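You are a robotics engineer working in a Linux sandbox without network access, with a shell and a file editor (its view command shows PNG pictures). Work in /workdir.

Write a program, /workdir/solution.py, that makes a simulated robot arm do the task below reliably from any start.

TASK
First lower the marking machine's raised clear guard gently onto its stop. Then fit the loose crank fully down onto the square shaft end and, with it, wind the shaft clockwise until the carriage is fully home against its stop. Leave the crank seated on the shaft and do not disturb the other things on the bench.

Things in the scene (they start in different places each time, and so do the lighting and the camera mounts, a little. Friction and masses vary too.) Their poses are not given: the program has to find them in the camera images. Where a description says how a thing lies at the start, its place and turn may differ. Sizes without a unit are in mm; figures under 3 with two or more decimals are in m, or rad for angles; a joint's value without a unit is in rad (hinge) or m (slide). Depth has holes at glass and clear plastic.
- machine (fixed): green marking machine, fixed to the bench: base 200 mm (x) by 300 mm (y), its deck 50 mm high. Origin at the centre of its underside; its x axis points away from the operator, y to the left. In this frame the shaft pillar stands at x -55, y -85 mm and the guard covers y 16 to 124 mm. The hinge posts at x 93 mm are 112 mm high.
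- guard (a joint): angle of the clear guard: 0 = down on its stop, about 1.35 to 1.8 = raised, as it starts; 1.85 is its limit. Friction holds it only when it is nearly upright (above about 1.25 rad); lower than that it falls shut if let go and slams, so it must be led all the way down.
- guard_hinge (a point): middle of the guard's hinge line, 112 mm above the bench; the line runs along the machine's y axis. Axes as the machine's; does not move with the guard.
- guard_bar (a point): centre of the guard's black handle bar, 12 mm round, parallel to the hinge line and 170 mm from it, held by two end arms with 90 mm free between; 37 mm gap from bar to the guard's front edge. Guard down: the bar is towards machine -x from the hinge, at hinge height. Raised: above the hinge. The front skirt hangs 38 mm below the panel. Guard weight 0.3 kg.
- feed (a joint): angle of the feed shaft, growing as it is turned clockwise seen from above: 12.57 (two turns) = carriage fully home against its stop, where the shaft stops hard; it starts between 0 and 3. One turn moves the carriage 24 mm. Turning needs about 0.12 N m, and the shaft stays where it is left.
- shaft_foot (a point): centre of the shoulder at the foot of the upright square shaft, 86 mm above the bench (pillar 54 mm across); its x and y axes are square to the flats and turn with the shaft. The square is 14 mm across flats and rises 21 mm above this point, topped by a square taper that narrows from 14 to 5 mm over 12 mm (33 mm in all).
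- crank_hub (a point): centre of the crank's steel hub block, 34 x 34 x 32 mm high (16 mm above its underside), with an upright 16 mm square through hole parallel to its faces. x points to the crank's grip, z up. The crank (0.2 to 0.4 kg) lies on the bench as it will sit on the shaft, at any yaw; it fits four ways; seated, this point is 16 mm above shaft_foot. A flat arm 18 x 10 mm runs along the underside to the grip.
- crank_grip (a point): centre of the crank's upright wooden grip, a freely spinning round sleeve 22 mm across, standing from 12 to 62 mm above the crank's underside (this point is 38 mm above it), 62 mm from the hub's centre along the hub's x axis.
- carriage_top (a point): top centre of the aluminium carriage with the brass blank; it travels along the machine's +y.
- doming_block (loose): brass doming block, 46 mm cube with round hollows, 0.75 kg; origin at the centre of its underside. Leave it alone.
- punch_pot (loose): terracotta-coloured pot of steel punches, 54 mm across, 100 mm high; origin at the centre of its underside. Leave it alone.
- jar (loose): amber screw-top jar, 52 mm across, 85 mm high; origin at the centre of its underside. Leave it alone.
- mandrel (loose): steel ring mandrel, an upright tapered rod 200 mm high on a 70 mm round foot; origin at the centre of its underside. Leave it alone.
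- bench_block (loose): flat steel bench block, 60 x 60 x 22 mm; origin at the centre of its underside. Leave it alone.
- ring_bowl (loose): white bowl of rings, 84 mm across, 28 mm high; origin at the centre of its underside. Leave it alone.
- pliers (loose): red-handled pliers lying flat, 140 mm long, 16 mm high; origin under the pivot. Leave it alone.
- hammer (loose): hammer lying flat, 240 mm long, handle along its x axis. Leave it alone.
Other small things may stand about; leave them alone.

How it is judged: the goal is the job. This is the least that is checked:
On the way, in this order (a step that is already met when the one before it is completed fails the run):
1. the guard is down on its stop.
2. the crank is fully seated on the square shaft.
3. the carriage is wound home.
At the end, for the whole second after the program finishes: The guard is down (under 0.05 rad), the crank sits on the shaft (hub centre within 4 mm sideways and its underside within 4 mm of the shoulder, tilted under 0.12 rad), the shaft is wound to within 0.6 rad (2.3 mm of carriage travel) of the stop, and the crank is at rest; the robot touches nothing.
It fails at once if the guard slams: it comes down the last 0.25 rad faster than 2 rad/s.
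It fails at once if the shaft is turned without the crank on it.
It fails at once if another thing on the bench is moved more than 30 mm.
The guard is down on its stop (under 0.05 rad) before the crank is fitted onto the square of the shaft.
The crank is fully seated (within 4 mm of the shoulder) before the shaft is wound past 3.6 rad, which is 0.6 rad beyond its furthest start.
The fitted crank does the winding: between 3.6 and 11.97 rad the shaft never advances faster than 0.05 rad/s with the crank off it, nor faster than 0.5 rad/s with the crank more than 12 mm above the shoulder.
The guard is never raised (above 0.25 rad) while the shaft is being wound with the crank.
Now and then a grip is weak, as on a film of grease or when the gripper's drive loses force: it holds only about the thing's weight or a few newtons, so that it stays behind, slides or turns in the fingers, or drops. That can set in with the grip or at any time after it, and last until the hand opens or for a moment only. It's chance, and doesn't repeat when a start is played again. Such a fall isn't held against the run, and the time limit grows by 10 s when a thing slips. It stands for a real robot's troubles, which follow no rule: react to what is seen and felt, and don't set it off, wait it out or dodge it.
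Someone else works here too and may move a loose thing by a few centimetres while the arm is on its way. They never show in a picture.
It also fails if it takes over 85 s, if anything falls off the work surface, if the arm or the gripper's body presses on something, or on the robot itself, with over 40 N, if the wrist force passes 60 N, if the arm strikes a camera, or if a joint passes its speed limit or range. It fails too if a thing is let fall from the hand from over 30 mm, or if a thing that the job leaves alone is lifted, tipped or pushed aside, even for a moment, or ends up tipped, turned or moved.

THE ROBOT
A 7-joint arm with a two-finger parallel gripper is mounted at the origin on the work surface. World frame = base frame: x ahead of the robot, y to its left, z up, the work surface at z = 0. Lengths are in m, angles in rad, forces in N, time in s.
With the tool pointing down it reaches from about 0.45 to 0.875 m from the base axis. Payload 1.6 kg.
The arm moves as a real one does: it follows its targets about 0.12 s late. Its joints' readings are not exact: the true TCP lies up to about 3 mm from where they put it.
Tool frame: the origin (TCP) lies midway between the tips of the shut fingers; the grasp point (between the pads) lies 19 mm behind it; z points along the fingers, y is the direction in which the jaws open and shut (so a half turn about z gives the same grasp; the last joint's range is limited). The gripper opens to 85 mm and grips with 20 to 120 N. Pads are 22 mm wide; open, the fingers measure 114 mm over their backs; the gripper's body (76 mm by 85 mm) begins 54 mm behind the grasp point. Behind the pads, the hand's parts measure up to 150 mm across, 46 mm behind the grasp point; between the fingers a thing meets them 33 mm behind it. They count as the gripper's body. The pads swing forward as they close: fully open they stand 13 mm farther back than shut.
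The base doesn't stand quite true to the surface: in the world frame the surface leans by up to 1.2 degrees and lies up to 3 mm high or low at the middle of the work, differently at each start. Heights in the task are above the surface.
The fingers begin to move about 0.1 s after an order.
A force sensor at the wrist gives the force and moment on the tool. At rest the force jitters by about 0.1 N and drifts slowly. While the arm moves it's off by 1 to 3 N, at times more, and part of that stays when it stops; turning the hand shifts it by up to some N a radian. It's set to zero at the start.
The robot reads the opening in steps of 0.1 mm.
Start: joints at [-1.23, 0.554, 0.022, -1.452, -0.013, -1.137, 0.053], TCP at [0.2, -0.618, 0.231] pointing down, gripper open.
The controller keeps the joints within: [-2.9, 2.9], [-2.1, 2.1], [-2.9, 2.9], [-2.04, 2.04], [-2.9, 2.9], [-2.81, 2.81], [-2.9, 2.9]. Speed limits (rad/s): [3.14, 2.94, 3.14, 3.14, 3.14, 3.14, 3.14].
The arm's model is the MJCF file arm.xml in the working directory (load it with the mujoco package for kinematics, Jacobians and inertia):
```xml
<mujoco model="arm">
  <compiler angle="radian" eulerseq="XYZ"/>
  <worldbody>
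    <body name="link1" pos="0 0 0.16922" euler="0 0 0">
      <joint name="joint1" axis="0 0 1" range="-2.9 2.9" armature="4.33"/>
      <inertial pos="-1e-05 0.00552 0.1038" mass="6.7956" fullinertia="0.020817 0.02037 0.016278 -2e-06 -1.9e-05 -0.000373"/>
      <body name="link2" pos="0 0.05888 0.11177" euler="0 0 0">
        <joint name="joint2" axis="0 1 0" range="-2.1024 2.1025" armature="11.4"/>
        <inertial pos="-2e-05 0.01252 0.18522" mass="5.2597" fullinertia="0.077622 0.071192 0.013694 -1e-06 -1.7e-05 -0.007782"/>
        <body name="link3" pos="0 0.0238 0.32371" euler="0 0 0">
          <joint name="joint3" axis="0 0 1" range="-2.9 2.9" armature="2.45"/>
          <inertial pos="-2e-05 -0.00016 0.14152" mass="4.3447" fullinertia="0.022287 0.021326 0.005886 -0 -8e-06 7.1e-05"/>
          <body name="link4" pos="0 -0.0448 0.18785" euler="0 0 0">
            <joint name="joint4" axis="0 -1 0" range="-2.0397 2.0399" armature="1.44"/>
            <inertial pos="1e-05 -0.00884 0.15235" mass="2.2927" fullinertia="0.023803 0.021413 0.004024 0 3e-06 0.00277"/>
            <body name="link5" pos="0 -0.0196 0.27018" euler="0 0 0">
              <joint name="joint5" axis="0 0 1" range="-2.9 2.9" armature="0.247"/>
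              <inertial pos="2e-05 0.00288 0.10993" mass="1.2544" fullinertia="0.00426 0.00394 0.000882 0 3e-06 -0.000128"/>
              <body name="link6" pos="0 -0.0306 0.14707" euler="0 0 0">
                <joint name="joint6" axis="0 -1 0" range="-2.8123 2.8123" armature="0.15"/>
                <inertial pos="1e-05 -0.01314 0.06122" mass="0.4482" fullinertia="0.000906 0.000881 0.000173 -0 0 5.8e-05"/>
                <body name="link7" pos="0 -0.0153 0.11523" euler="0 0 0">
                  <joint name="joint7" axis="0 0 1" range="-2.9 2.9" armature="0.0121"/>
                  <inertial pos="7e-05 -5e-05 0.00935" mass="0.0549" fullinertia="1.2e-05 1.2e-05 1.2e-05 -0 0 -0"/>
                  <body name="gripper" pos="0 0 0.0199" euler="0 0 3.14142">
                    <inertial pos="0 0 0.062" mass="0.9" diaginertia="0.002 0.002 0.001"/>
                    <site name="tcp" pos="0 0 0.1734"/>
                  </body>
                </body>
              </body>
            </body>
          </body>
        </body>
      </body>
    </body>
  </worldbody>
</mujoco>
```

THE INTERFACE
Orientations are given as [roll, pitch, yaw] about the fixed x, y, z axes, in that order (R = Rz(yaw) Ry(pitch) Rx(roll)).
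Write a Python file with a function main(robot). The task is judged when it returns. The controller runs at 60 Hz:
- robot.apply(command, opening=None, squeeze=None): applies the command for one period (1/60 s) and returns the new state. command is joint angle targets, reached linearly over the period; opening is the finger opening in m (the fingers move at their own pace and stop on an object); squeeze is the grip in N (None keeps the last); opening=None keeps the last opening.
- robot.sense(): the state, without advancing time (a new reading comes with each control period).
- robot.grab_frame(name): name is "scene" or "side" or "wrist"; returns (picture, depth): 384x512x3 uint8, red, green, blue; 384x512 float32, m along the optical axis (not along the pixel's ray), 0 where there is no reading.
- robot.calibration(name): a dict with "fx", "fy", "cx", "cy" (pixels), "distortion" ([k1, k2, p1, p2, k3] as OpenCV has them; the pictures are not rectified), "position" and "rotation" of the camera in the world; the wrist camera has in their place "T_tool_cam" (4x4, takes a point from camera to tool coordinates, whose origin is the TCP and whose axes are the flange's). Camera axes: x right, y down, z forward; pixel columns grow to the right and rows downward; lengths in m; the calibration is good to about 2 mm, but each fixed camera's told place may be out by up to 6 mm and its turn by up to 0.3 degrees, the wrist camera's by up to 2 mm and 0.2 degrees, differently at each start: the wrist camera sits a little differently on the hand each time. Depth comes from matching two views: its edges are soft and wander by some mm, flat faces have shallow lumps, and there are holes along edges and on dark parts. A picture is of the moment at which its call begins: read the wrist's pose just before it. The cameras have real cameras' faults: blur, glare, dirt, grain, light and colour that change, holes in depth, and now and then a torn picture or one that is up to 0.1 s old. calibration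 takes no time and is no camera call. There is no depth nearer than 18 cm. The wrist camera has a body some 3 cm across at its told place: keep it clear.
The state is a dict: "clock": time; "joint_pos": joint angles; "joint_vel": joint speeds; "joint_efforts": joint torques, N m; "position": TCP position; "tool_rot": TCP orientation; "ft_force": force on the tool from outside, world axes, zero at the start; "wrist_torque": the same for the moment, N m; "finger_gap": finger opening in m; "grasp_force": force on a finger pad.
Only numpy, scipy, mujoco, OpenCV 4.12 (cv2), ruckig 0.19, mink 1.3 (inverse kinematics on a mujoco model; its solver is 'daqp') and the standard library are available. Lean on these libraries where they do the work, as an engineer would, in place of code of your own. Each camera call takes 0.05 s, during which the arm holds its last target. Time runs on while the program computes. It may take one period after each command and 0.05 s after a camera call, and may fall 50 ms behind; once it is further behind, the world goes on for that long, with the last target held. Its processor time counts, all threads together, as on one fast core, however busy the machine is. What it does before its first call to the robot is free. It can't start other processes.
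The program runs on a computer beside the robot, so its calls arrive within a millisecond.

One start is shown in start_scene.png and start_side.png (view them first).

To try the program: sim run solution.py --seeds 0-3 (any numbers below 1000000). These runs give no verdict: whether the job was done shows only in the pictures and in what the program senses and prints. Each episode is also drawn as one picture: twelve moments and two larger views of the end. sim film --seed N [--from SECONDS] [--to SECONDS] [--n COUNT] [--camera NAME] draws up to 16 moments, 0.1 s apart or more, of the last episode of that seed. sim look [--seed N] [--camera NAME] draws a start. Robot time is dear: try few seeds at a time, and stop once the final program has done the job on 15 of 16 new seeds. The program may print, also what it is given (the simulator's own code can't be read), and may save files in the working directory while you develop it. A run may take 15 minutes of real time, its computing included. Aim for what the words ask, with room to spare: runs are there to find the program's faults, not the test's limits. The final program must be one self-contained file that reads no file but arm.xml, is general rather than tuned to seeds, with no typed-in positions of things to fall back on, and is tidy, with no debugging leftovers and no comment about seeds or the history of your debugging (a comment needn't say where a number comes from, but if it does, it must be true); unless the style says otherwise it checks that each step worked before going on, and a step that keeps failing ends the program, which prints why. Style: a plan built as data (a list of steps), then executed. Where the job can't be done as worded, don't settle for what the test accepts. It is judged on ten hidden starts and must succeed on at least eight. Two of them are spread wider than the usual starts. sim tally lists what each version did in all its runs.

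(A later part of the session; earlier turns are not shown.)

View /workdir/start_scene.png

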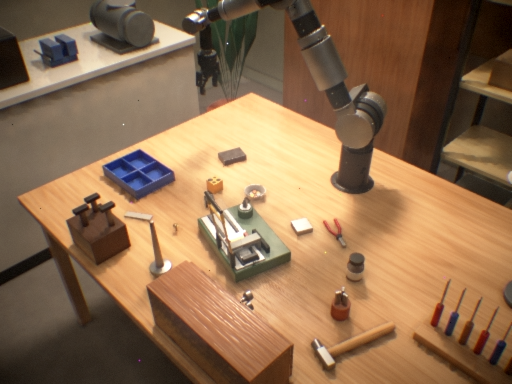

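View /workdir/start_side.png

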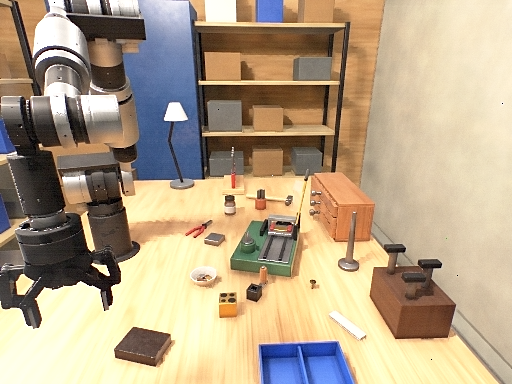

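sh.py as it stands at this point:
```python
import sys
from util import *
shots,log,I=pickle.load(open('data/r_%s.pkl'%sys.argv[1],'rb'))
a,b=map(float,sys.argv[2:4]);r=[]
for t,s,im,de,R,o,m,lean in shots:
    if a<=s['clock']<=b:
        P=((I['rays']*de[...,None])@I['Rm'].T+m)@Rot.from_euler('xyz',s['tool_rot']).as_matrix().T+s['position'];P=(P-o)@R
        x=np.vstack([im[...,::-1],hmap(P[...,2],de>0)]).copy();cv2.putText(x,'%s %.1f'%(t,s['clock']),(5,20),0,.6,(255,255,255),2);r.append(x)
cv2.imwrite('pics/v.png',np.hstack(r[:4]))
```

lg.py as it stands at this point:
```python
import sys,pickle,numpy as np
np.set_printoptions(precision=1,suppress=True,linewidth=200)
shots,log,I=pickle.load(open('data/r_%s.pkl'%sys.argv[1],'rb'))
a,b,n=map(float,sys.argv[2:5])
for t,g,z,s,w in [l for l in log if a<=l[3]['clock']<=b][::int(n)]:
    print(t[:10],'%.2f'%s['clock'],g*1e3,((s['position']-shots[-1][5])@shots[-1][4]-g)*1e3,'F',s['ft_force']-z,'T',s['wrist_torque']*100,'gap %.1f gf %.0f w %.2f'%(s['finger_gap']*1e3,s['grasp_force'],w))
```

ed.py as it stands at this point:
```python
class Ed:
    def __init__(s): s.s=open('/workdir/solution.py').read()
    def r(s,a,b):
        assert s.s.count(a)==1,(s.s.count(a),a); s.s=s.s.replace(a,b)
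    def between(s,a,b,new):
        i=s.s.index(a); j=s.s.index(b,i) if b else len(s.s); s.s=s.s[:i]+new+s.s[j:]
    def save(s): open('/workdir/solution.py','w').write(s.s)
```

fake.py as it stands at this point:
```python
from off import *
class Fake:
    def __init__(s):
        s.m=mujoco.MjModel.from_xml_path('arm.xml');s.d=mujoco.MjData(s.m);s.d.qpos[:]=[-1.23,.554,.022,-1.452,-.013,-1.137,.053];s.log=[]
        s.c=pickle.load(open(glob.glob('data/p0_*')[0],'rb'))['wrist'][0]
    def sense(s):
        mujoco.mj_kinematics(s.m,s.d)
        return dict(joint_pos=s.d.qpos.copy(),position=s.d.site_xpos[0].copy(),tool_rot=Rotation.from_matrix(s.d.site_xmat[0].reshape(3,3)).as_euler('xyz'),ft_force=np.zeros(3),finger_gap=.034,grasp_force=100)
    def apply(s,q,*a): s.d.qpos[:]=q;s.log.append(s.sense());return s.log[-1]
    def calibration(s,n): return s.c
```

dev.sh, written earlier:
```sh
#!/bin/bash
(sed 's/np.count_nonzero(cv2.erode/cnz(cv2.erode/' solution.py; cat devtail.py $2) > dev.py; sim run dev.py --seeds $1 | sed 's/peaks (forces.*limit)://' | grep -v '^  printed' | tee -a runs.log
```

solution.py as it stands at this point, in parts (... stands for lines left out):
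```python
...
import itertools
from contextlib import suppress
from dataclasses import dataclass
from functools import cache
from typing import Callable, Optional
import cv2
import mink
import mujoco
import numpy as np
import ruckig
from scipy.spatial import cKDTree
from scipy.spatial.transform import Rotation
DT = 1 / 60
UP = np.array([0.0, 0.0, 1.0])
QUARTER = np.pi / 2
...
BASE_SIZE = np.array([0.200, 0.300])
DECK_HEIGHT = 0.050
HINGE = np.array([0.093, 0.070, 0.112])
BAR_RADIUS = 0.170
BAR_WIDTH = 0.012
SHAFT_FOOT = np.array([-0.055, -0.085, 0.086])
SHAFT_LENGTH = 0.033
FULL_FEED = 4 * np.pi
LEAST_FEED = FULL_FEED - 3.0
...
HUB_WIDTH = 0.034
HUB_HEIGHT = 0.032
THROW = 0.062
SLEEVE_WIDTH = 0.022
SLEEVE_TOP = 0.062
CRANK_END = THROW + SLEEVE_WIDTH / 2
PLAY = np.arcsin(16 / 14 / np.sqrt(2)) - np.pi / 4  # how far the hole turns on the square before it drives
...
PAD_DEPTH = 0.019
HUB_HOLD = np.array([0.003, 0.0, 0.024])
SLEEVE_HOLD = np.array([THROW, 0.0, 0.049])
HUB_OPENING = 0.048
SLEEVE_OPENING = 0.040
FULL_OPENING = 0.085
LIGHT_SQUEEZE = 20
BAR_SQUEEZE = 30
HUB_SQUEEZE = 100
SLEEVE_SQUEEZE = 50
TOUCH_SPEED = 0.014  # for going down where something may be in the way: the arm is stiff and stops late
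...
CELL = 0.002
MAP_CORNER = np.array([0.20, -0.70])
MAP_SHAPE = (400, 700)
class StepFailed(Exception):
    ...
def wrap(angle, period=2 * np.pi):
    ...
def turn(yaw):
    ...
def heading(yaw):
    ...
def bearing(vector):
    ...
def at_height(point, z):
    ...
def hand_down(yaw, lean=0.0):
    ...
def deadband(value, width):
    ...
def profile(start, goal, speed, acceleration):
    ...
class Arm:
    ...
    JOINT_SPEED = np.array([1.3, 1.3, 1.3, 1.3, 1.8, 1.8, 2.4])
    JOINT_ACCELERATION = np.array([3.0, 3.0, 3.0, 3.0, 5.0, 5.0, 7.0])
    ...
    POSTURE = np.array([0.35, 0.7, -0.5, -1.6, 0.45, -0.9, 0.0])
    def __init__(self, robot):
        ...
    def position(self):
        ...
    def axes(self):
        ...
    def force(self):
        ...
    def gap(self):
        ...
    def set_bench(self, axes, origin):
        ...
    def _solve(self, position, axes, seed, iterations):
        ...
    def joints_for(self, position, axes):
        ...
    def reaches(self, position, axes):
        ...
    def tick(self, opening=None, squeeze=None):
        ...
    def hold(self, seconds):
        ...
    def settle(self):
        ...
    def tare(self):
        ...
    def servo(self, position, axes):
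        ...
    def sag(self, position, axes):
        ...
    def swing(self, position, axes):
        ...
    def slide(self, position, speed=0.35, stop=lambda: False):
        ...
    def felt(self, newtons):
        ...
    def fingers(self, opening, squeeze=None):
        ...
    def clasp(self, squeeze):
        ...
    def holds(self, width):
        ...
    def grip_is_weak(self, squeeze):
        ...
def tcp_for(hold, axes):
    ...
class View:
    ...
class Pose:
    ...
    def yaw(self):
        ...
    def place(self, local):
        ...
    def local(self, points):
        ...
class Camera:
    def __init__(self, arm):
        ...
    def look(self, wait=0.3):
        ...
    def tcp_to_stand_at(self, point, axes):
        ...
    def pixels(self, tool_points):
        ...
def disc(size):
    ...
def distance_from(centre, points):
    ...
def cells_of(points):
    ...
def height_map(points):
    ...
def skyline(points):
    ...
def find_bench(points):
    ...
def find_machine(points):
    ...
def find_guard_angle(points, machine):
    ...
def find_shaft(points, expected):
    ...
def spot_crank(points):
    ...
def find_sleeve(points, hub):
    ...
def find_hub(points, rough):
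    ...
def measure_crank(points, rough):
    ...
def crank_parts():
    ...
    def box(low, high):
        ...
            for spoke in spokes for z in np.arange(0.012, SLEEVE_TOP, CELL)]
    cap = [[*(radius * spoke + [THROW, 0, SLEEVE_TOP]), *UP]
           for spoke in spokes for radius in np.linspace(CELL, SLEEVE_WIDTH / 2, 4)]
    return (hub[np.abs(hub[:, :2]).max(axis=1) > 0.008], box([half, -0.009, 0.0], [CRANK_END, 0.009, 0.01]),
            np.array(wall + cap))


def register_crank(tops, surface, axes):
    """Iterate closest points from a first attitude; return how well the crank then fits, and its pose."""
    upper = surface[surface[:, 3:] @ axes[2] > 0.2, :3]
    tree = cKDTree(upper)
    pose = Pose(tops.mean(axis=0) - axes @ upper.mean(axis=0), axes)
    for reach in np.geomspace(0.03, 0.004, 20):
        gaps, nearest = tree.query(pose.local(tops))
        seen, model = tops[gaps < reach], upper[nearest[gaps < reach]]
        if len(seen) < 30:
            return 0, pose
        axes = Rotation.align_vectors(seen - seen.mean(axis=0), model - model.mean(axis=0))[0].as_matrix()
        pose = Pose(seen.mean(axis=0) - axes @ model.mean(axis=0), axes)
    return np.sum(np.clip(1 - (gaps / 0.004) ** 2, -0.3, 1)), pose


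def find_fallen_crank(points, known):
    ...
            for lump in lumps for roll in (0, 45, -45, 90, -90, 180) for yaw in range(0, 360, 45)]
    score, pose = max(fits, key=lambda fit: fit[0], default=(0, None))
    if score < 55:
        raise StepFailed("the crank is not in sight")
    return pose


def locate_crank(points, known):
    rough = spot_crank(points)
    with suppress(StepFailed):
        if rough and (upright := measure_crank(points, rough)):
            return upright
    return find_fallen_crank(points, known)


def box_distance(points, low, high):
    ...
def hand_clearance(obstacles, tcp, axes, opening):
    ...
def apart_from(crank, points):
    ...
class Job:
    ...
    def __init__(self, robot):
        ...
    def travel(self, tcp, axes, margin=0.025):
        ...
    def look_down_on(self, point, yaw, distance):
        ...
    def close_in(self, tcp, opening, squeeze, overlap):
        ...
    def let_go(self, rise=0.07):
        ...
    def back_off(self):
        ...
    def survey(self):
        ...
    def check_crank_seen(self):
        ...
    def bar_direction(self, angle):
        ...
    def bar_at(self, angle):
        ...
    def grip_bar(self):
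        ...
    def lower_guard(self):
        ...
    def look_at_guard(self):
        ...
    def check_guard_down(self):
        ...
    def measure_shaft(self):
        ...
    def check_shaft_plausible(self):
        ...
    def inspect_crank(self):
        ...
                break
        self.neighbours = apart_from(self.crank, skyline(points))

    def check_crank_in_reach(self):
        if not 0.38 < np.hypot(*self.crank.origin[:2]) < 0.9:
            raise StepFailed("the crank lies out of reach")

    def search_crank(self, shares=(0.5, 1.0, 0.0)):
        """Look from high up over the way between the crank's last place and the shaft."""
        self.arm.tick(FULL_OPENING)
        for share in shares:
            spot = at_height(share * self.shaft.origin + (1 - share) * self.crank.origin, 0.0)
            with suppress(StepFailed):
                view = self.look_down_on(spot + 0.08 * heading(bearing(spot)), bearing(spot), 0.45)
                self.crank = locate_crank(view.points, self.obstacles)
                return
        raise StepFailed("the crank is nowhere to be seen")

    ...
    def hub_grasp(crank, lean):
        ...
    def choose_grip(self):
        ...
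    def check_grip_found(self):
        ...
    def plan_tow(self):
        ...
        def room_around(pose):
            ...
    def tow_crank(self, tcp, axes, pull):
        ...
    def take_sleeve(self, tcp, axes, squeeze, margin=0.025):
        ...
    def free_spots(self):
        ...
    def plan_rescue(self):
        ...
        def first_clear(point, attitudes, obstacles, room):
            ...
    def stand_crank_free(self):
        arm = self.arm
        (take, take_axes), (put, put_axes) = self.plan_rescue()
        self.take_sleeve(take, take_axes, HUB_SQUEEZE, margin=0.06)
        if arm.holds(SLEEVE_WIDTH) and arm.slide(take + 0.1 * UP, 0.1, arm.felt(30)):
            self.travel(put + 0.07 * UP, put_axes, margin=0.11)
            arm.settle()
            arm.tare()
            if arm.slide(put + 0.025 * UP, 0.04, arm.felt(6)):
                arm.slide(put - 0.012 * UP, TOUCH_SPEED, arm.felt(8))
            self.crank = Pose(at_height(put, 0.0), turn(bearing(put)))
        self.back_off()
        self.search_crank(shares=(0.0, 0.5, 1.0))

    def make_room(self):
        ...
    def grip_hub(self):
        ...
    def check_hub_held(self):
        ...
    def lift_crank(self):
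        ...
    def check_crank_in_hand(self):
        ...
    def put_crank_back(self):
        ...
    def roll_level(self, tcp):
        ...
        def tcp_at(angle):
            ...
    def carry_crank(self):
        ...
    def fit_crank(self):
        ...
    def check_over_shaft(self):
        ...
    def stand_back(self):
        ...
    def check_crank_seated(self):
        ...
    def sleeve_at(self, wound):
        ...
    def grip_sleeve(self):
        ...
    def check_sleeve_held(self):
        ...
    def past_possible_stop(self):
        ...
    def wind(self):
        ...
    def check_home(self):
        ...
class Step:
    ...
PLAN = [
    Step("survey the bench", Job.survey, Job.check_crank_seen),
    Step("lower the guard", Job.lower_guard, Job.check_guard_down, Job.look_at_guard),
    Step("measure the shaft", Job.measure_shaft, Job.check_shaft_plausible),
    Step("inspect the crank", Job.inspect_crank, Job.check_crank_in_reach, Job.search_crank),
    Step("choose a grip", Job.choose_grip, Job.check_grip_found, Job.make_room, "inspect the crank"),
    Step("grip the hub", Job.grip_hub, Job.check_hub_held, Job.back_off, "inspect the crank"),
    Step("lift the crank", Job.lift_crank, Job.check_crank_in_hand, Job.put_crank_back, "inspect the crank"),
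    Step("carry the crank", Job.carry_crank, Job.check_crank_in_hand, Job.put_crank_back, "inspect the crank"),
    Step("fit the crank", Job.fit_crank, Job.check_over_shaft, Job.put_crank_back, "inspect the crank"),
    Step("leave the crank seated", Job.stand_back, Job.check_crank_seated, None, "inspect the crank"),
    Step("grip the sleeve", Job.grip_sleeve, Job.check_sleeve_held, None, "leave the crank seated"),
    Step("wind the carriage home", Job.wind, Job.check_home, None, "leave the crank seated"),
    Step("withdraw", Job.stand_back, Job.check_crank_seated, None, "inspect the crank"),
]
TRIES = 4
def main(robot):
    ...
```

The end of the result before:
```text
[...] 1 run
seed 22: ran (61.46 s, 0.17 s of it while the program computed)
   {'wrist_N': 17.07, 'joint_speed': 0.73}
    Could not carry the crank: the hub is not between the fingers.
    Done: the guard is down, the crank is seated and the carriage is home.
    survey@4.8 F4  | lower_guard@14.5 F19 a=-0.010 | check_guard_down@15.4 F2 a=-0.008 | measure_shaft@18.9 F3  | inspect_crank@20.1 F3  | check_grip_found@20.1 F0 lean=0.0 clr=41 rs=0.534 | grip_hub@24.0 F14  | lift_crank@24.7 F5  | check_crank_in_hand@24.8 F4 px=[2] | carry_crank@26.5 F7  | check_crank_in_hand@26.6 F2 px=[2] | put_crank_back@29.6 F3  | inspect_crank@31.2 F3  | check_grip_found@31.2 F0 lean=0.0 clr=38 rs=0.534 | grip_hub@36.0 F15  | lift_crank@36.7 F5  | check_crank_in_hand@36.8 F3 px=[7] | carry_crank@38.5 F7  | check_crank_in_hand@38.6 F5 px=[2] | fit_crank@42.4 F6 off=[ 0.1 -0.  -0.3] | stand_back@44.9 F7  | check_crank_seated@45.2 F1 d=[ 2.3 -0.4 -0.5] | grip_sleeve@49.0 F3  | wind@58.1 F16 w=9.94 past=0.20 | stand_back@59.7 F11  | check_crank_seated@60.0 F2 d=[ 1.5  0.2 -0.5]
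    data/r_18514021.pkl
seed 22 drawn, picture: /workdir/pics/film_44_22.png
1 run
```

```bash
cd /workdir; python3 sh.py 18303683 21 38;  sim film --seed 22 --from 25.1 --to 26.2 --n 12 --camera side;python3 lg.py 18404056 26.3 26.8 2
```

View /workdir/pics/v.png

```text
picture: /workdir/pics/part_0_22.png
carry_cran 26.31 [ 537.7 -253.8  167.7] [  0.9   0.3 -22.4] F [-1.  -0.7 -1.5] T [ 1.2 -0.1  0.6] gap 32.5 gf 99 w 0.00
carry_cran 26.34 [ 537.7 -253.8  170.2] [  1.3   0.2 -16.2] F [-0.3  0.3 -0.8] T [ 2.1 -0.6  0.1] gap 32.5 gf 99 w 0.00
carry_cran 26.38 [ 537.7 -253.8  171.5] [  1.5   0.1 -10.3] F [ 0.   0.5 -0.9] T [ 1.9 -0.5  0.1] gap 32.5 gf 99 w 0.00
carry_cran 26.41 [ 537.7 -253.8  171.9] [ 1.6  0.  -5.3] F [ 0.7  0.1 -1.4] T [1.4 0.2 0.9] gap 32.5 gf 99 w 0.00
carry_cran 26.44 [ 537.7 -253.8  172. ] [ 1.6  0.  -1.8] F [ 0.5 -0.3 -1.1] T [ 1.1 -0.9 -0.2] gap 32.5 gf 99 w 0.00
carry_cran 26.48 [ 537.7 -253.8  172. ] [1.4 0.1 0.2] F [ 0.3 -0.2 -1.4] T [ 2.3 -0.5  0.3] gap 32.5 gf 99 w 0.00
carry_cran 26.51 [ 537.7 -253.8  172. ] [1.1 0.1 0.8] F [ 0.1  0.1 -2.2] T [1.9 1.2 0.5] gap 33.5 gf 39 w 0.00
carry_cran 26.54 [ 537.7 -253.8  172. ] [0.6 0.3 0.7] F [-0.2  0.1 -3. ] T [ 2.5  4.3 -0.6] gap 33.8 gf 12 w 0.00
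carry_cran 26.57 [ 537.7 -253.8  172. ] [0.4 0.4 0.4] F [-0.2 -0.1 -3.2] T [-1.1  3.5 -0.2] gap 33.8 gf 10 w 0.00
carry_cran 26.61 [ 537.7 -253.8  172. ] [0.4 0.8 0.2] F [ 0.5 -0.8 -3.2] T [-7.9 -1.  -0.1] gap 33.8 gf 10 w 0.00
carry_cran 26.64 [ 537.7 -253.8  172. ] [ 0.5  2.1 -0.1] F [ 0.3 -1.8 -3. ] T [-11.2  -1.   -0.3] gap 32.4 gf 101 w 0.00
carry_cran 26.68 [ 537.7 -253.8  172. ] [ 0.3  4.6 -0.6] F [-0.6 -2.1 -3. ] T [-13.    1.3  -0.5] gap 32.4 gf 100 w 0.00
carry_cran 26.71 [ 537.7 -253.8  172. ] [ 0.3  8.6 -1.2] F [-1.4 -2.2 -4.1] T [-17.4   1.2   0.3] gap 32.4 gf 100 w 0.00
carry_cran 26.74 [ 537.7 -253.8  172. ] [ 0.3 14.3 -1.7] F [-0.1 -2.6 -4. ] T [-17.8   1.2  -1. ] gap 32.4 gf 100 w 0.00
carry_cran 26.77 [ 537.7 -253.8  172. ] [ 0.4 21.7 -1.9] F [-0.2 -2.6 -4. ] T [-18.3   0.6  -0.6] gap 32.4 gf 100 w 0.00
```

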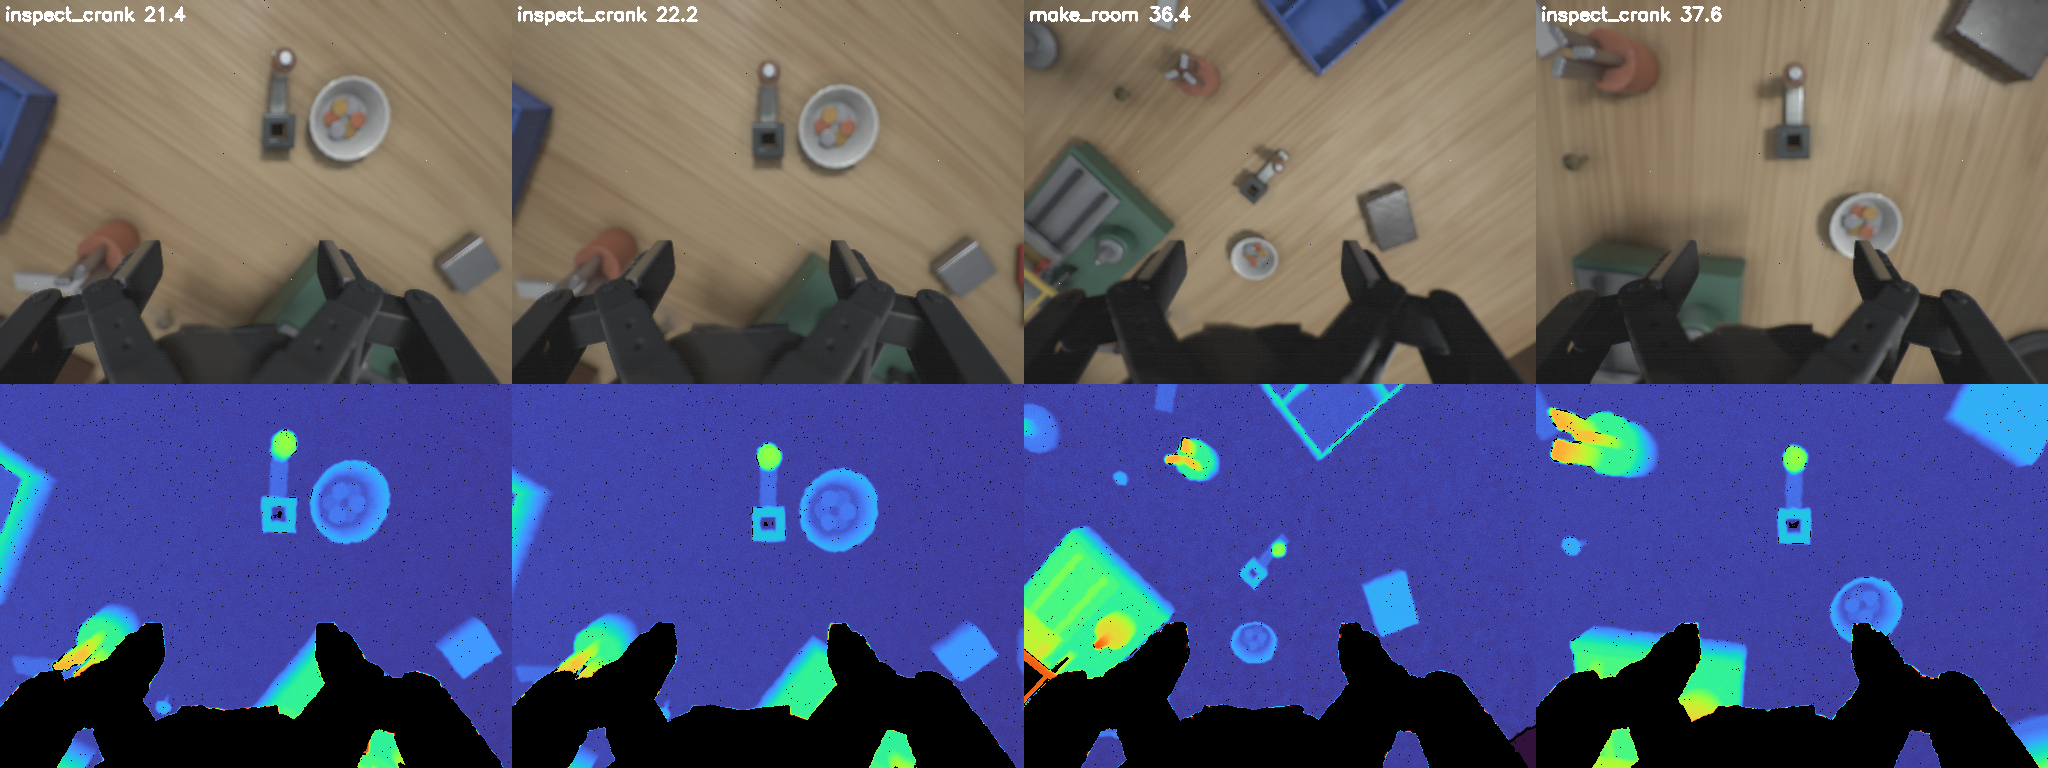

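```bash
cd /workdir; mk(){ sed "1s/.*/FAULTS=$2/" h1.py > $1; }
mk h3.py "[('check_crank_in_hand',35,16,.03393,100)]"
mk h4.py "[('check_crank_in_hand',55,30,.0340,100)]"
mk h5.py "[('check_crank_in_hand',45,50,.03395,100)]"
./dev.sh 13 h3.py; ./dev.sh 21-22 h4.py; ./dev.sh 23-24 h5.py
```

```text
seed 13: ran (59.95 s, 0.22 s of it while the program computed)
   {'wrist_N': 15.51, 'joint_speed': 0.73}; upsets: ['crank was moved 32 mm at 18.5 s']
    Could not choose a grip: the hub cannot be gripped as the crank lies.
    Done: the guard is down, the crank is seated and the carriage is home.
    survey@4.8 F5  | lower_guard@14.7 F17 a=-0.027 | check_guard_down@15.5 F2 a=0.004 | measure_shaft@19.0 F3  | inspect_crank@21.8 F4  | check_grip_found@21.8 F0 lean=0.0 clr=0 rs=0.525 | make_room@29.7 F8  | inspect_crank@30.6 F3  | check_grip_found@30.6 F0 lean=0.0 clr=14 rs=0.525 | grip_hub@34.8 F14  | lift_crank@35.4 F4  | check_crank_in_hand@35.5 F3 px=[4] | carry_crank@37.3 F7  | check_crank_in_hand@37.5 F3 px=[0] | fit_crank@41.3 F10 off=[ 0.  -0.1 -1. ] | stand_back@43.4 F10  | check_crank_seated@43.7 F1 d=[ 1.2  0.6 -0.7] | grip_sleeve@47.5 F3  | wind@56.7 F15 w=10.01 past=0.16 | stand_back@58.2 F11  | check_crank_seated@58.5 F2 d=[ 1.5  0.3 -0.7]
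    data/r_18632728.pkl
seed 13 drawn, picture: /workdir/pics/film_45_13.png
1 run
seed 21: ran (49.23 s, 0.15 s of it while the program computed)
   {'wrist_N': 14.36, 'joint_speed': 0.73}
    Done: the guard is down, the crank is seated and the carriage is home.
    survey@4.8 F5  | lower_guard@14.8 F15 a=-0.010 | check_guard_down@15.6 F2 a=0.001 | measure_shaft@19.1 F3  | inspect_crank@20.9 F3  | check_grip_found@20.9 F0 lean=0.0 clr=59 rs=0.515 | grip_hub@24.8 F12  | lift_crank@25.5 F5  | check_crank_in_hand@25.6 F3 px=[0] | carry_crank@27.2 F5  | check_crank_in_hand@27.4 F4 px=[0] | fit_crank@31.2 F12 off=[ 0.  -0.1 -0.9] | stand_back@32.9 F12  | check_crank_seated@33.2 F1 d=[ 1.3  1.  -0.7] | grip_sleeve@37.0 F3  | wind@45.8 F15 w=9.88 past=0.13 | stand_back@47.5 F11  | check_crank_seated@47.8 F1 d=[ 1.5  0.2 -0.8]
    data/r_18711913.pkl
seed 22: ran (34.29 s, 1.12 s of it while the program computed)
   {'wrist_N': 16.39, 'joint_speed': 0.73}
    Could not carry the crank: the hub is not between the fingers.
    Giving up: the crank is nowhere to be seen.
    survey@4.8 F4  | lower_guard@14.5 F19 a=-0.011 | check_guard_down@15.4 F2 a=-0.008 | measure_shaft@18.9 F3  | inspect_crank@20.1 F3  | check_grip_found@20.1 F0 lean=0.0 clr=41 rs=0.534 | grip_hub@24.0 F11  | lift_crank@24.7 F5  | check_crank_in_hand@24.8 F4 px=[4] | carry_crank@26.5 F7  | check_crank_in_hand@26.6 F2 px=[4] | put_crank_back@32.6 F4 
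    data/r_18687502.pkl
seed 21 drawn, picture: /workdir/pics/film_47_21.png
seed 22 drawn, picture: /workdir/pics/film_47_22.png
2 run
seed 23: ran (59.07 s, 0.2 s of it while the program computed)
   {'wrist_N': 15.77, 'joint_speed': 0.73}; upsets: ['crank was moved 27 mm at 19.4 s']
    Could not lift the crank: the crank does not come up with the hand.
    Done: the guard is down, the crank is seated and the carriage is home.
    survey@4.8 F5  | lower_guard@14.7 F17 a=-0.004 | check_guard_down@15.5 F3 a=-0.002 | measure_shaft@19.0 F4  | inspect_crank@22.3 F5  | check_grip_found@22.3 F0 lean=0.0 clr=77 rs=0.512 | grip_hub@26.4 F15  | lift_crank@26.4 F4  | put_crank_back@28.2 F4  | inspect_crank@29.1 F4  | check_grip_found@29.1 F0 lean=0.0 clr=77 rs=0.512 | grip_hub@33.2 F15  | lift_crank@33.8 F5  | check_crank_in_hand@34.0 F4 px=[60] | carry_crank@35.7 F6  | check_crank_in_hand@35.8 F5 px=[52] | fit_crank@39.7 F10 off=[ 0.  -0.1 -0.9] | stand_back@42.3 F12  | check_crank_seated@42.6 F2 d=[ 1.7  0.2 -0.7] | grip_sleeve@46.5 F3  | wind@55.7 F14 w=10.29 past=0.15 | stand_back@57.3 F8  | check_crank_seated@57.6 F2 d=[ 1.6  0.2 -0.6]
    data/r_18816404.pkl
seed 24: ran (53.16 s, 0.16 s of it while the program computed)
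   {'wrist_N': 17.03, 'joint_speed': 0.73}; upsets: ['crank was moved 35 mm at 21.0 s']
    Done: the guard is down, the crank is seated and the carriage is home.
    survey@4.8 F6  | lower_guard@15.2 F20 a=-0.043 | check_guard_down@16.0 F2 a=0.000 | measure_shaft@19.6 F3  | inspect_crank@22.9 F4  | check_grip_found@22.9 F0 lean=0.0 clr=24 rs=0.519 | grip_hub@27.0 F12  | lift_crank@27.6 F4  | check_crank_in_hand@27.8 F3 px=[18] | carry_crank@29.7 F6  | check_crank_in_hand@29.9 F4 px=[6] | fit_crank@33.8 F11 off=[ 0.  -0.1 -1. ] | stand_back@35.9 F11  | check_crank_seated@36.2 F1 d=[ 1.4  0.8 -0.6] | grip_sleeve@40.0 F3  | wind@49.9 F13 w=11.16 past=0.16 | stand_back@51.5 F5  | check_crank_seated@51.8 F2 d=[ 1.5 -0.6 -0.5]
    data/r_18801997.pkl
seed 23 drawn, picture: /workdir/pics/film_49_23.png
seed 24 drawn, picture: /workdir/pics/film_49_24.png
2 run
```

```bash
cd /workdir; python3 sh.py 18687502 26 38;  sim film --seed 22 --from 25.6 --to 26.8 --n 12 --camera side; cp $(ls -t pics/part_*|head -1) pics/p.png
```

View /workdir/pics/v.png

View /workdir/pics/p.png

```text
picture: /workdir/pics/part_1_22.png
```

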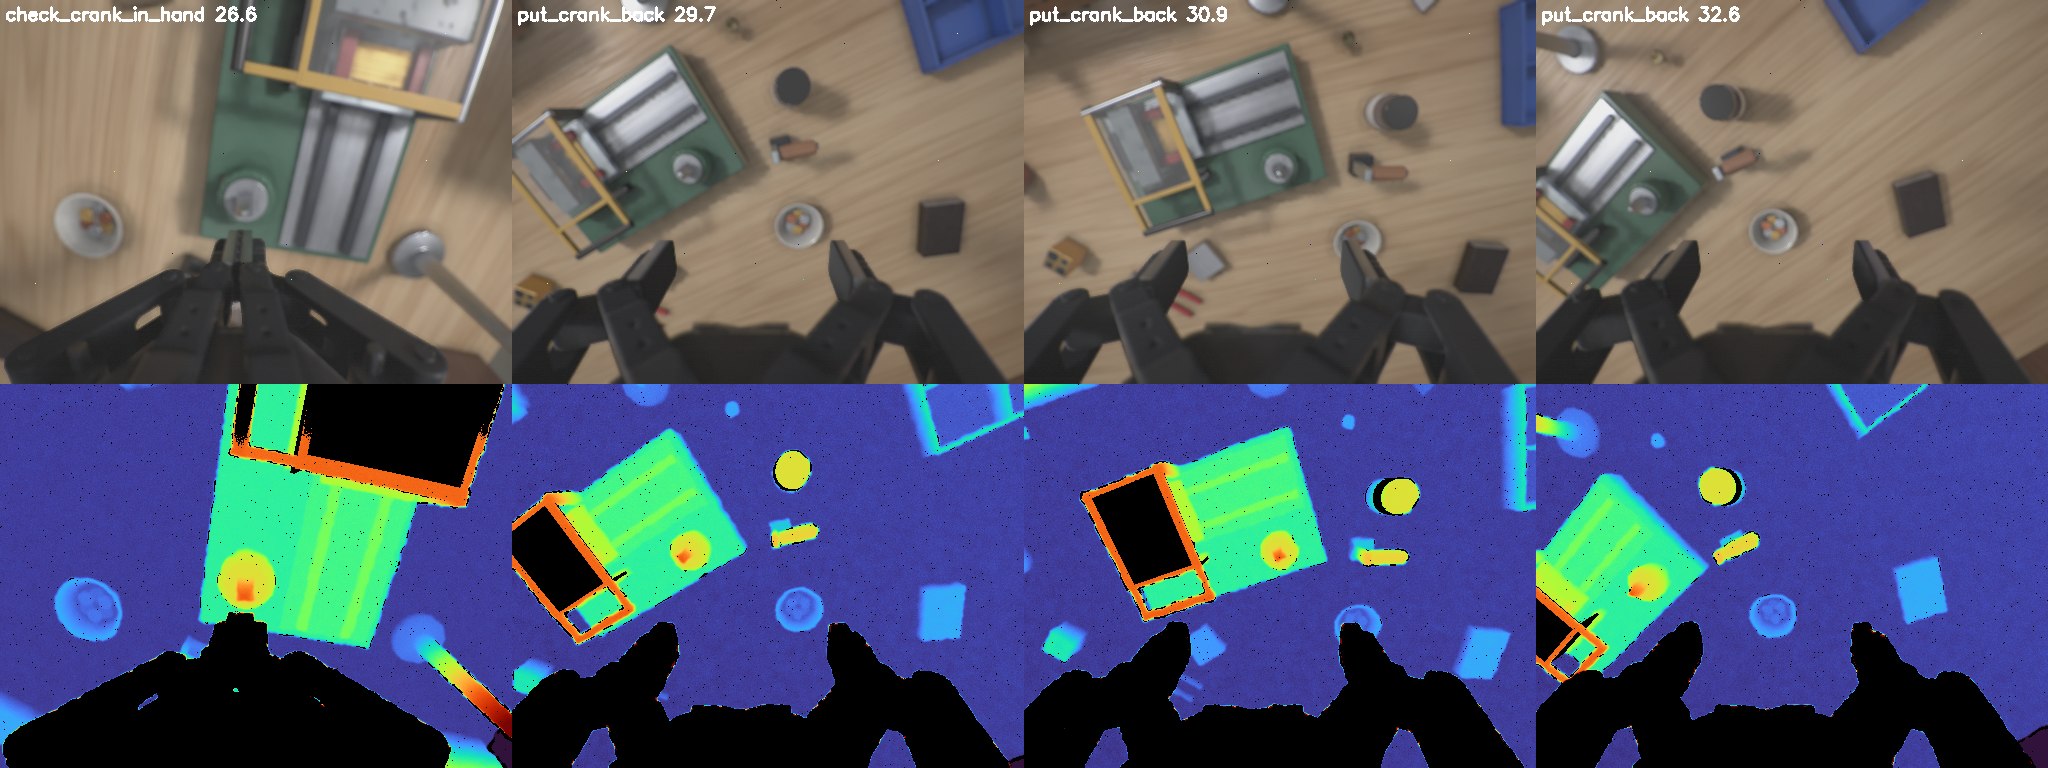

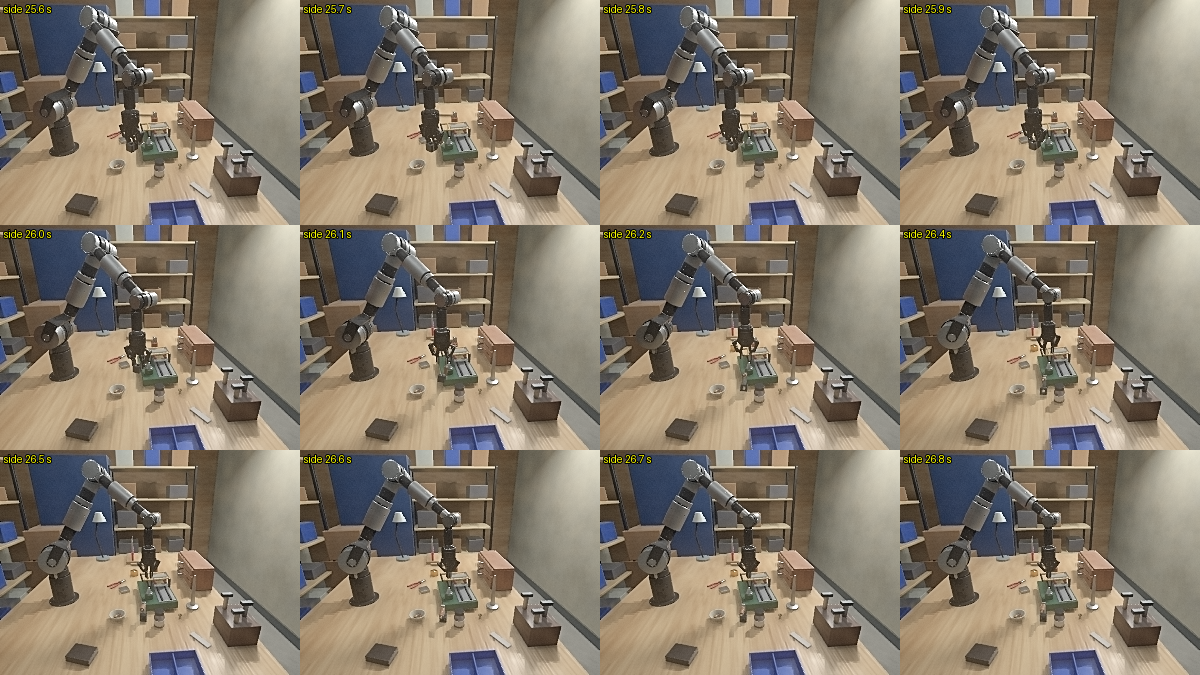

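```bash
cd /workdir; python3 - <<'E'
from ed import Ed
e=Ed()
e.between("def register_crank","def locate_crank",'''def register_crank(lump, axes):
    """Iterate closest points from a first attitude; return how well the crank then fits, and its pose."""
    surface = np.vstack(crank_parts())
    upper = surface[surface[:, 3:] @ axes[2] > 0.1]
    upper = upper[:, :3] + 0.0005 * upper[:, 3:]
    tree = cKDTree(upper)
    pose = Pose(lump.mean(axis=0) - axes @ upper.mean(axis=0), axes)
    for reach in np.geomspace(0.03, 0.005, 18):
        gaps, nearest = tree.query(pose.local(lump))
        seen, model = lump[gaps < reach], upper[nearest[gaps < reach]]
        if len(seen) < 25:
            return 0, pose
        axes = Rotation.align_vectors(seen - seen.mean(axis=0), model - model.mean(axis=0))[0].as_matrix()
        pose = Pose(seen.mean(axis=0) - axes @ model.mean(axis=0), axes)
    sunk = max(0.0, -0.004 - pose.place(surface[:, :3])[:, 2].min())
    return np.sum(np.clip(1 - (gaps / 0.005) ** 2, -0.2, 1)) - 3000 * sunk, pose


def find_fallen_crank(points, known):
    """Pose of the crank in any attitude, fitted to what rises above the `known` obstacles."""
    tops = skyline(points)
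    before = cv2.dilate(np.maximum(height_map(known), 0), disc(5))
    tops = tops[tops[:, 2] > before[cells_of(tops)] + 0.005]
    mask = np.zeros(MAP_SHAPE, np.uint8)
    mask[cells_of(tops)] = 1
    labels = cv2.connectedComponents(cv2.dilate(mask, disc(9)))[1][cells_of(tops)]
    sizes = np.bincount(labels, minlength=1)
    lumps = [tops[labels == label] for label in np.argsort(-sizes) if 50 < sizes[label] < 400][:3]
    tips = ((0, 0), (45, 0), (-45, 0), (90, 0), (-90, 0), (180, 0), (0, 45), (0, -45), (0, -90))
    fits = [register_crank(lump, Rotation.from_euler("xyz", [*tip, yaw], degrees=True).as_matrix())
            for lump in lumps for tip in tips for yaw in range(0, 360, 45)]
    score, pose = max(fits, key=lambda fit: fit[0], default=(0, None))
    if score < 45:
        raise StepFailed("the crank is not in sight")
    return pose


''')
e.save()
E
cat > t1.py <<'E'
from fake import *
import solution,sys,time
shots,log,I=load(sys.argv[1])
sv=[s[:4]+shots[-1][4:6]+s[6:] for s in shots[:3]];P=np.vstack([P_of(s,I) for s in sv]);known=apart_from(spot_crank(P),skyline(P))
M=Pose(**I['machine']);known=np.vstack([known,M.place(list(itertools.product(np.arange(-0.083, 0.1, CELL * 2), np.arange(0.014, 0.128, CELL * 2), [0.117])))])
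r0=solution.register_crank;S=[]
def r(l,a): x=r0(l,a);S.append((round(float(x[0])),len(l),Rotation.from_matrix(x[1].axes).as_euler('xyz',degrees=True).round().tolist()));return x
solution.register_crank=r
for sh in shots:
    if sh[0] in('put_crank_back','inspect_crank','make_room','search_crank'):
        S.clear();t=time.time()
        try: c=find_fallen_crank(P_of(sh,I),known);print(sh[0],sh[1]['clock'],c.origin*1e3,c.axes[:,2].round(2).tolist(),time.time()-t)
        except StepFailed as e: print(e)
        print('  ',sorted(S)[::-1][:4])
j=Job(Fake());j.obstacles=j.neighbours=known;j.crank=c;t=time.time();print(j.plan_rescue(),time.time()-t)
E
python3 t1.py 18687502; ./dev.sh 22 h4.py
```

```text
inspect_crank 20.125 [ 427.1 -322.6   -1. ] [-0.01, -0.01, 1.0] 0.42389440536499023
   [(131, 152, [-0.0, -1.0, 45.0]), (130, 152, [3.0, -1.0, 46.0]), (130, 152, [3.0, -1.0, 44.0]), (129, 152, [1.0, -1.0, 48.0])]
put_crank_back 29.6583 [ 491.3 -231.6   15.9] [-0.15, -0.99, 0.01] 0.3516201972961426
   [(81, 104, [121.0, -89.0, -44.0]), (81, 104, [-84.0, -84.0, 165.0]), (78, 104, [-89.0, -84.0, 161.0]), (78, 104, [-92.0, -78.0, 161.0])]
put_crank_back 30.9167 [ 487.3 -222.4   18.6] [-0.18, -0.98, -0.06] 0.3481462001800537
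   [(81, 104, [169.0, -87.0, -89.0]), (81, 104, [150.0, -85.0, -68.0]), (80, 104, [127.0, -85.0, -53.0]), (80, 104, [126.0, -84.0, -45.0])]
put_crank_back 32.6417 [ 484.7 -229.8   18.3] [-0.23, -0.97, -0.06] 0.3631436824798584
   [(82, 103, [135.0, -85.0, -58.0]), (80, 103, [-154.0, -87.0, -134.0]), (79, 103, [163.0, -86.0, -81.0]), (79, 103, [-115.0, -87.0, -163.0])]
((array([ 0.5, -0.3,  0.1]), array([[-0.1, -1. ,  0.2],
       [-0.3,  0.2,  0.9],
       [-0.9,  0. , -0.3]])), (array([ 0.4, -0.4,  0. ]), array([[ 0.7, -0.7,  0.3],
       [-0.6, -0.7, -0.3],
       [ 0.4,  0. , -0.9]]))) 0.014054298400878906
seed 22: ran (32.94 s, 0.68 s of it while the program computed)
   {'wrist_N': 14.5, 'joint_speed': 0.73}
    Could not carry the crank: the hub is not between the fingers.
    Could not choose a grip: the hub cannot be gripped as the crank lies.
    Giving up: the crank lies so that the hand cannot take it.
    survey@4.8 F4  | lower_guard@14.5 F17 a=-0.008 | check_guard_down@15.3 F2 a=-0.008 | measure_shaft@18.9 F3  | inspect_crank@20.1 F3  | check_grip_found@20.1 F0 lean=0.0 clr=39 rs=0.534 | grip_hub@24.0 F14  | lift_crank@24.6 F5  | check_crank_in_hand@24.8 F3 px=[10] | carry_crank@26.4 F6  | check_crank_in_hand@26.5 F2 px=[10] | put_crank_back@29.6 F3  | inspect_crank@31.2 F2 [ 0.518 -0.247  0.036] [ 179.  -24. -106.] | check_grip_found@31.2 F0 lean=0.0 clr=0 rs=0.534
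    data/r_19047486.pkl
seed 22 drawn, picture: /workdir/pics/film_50_22.png
1 run
```

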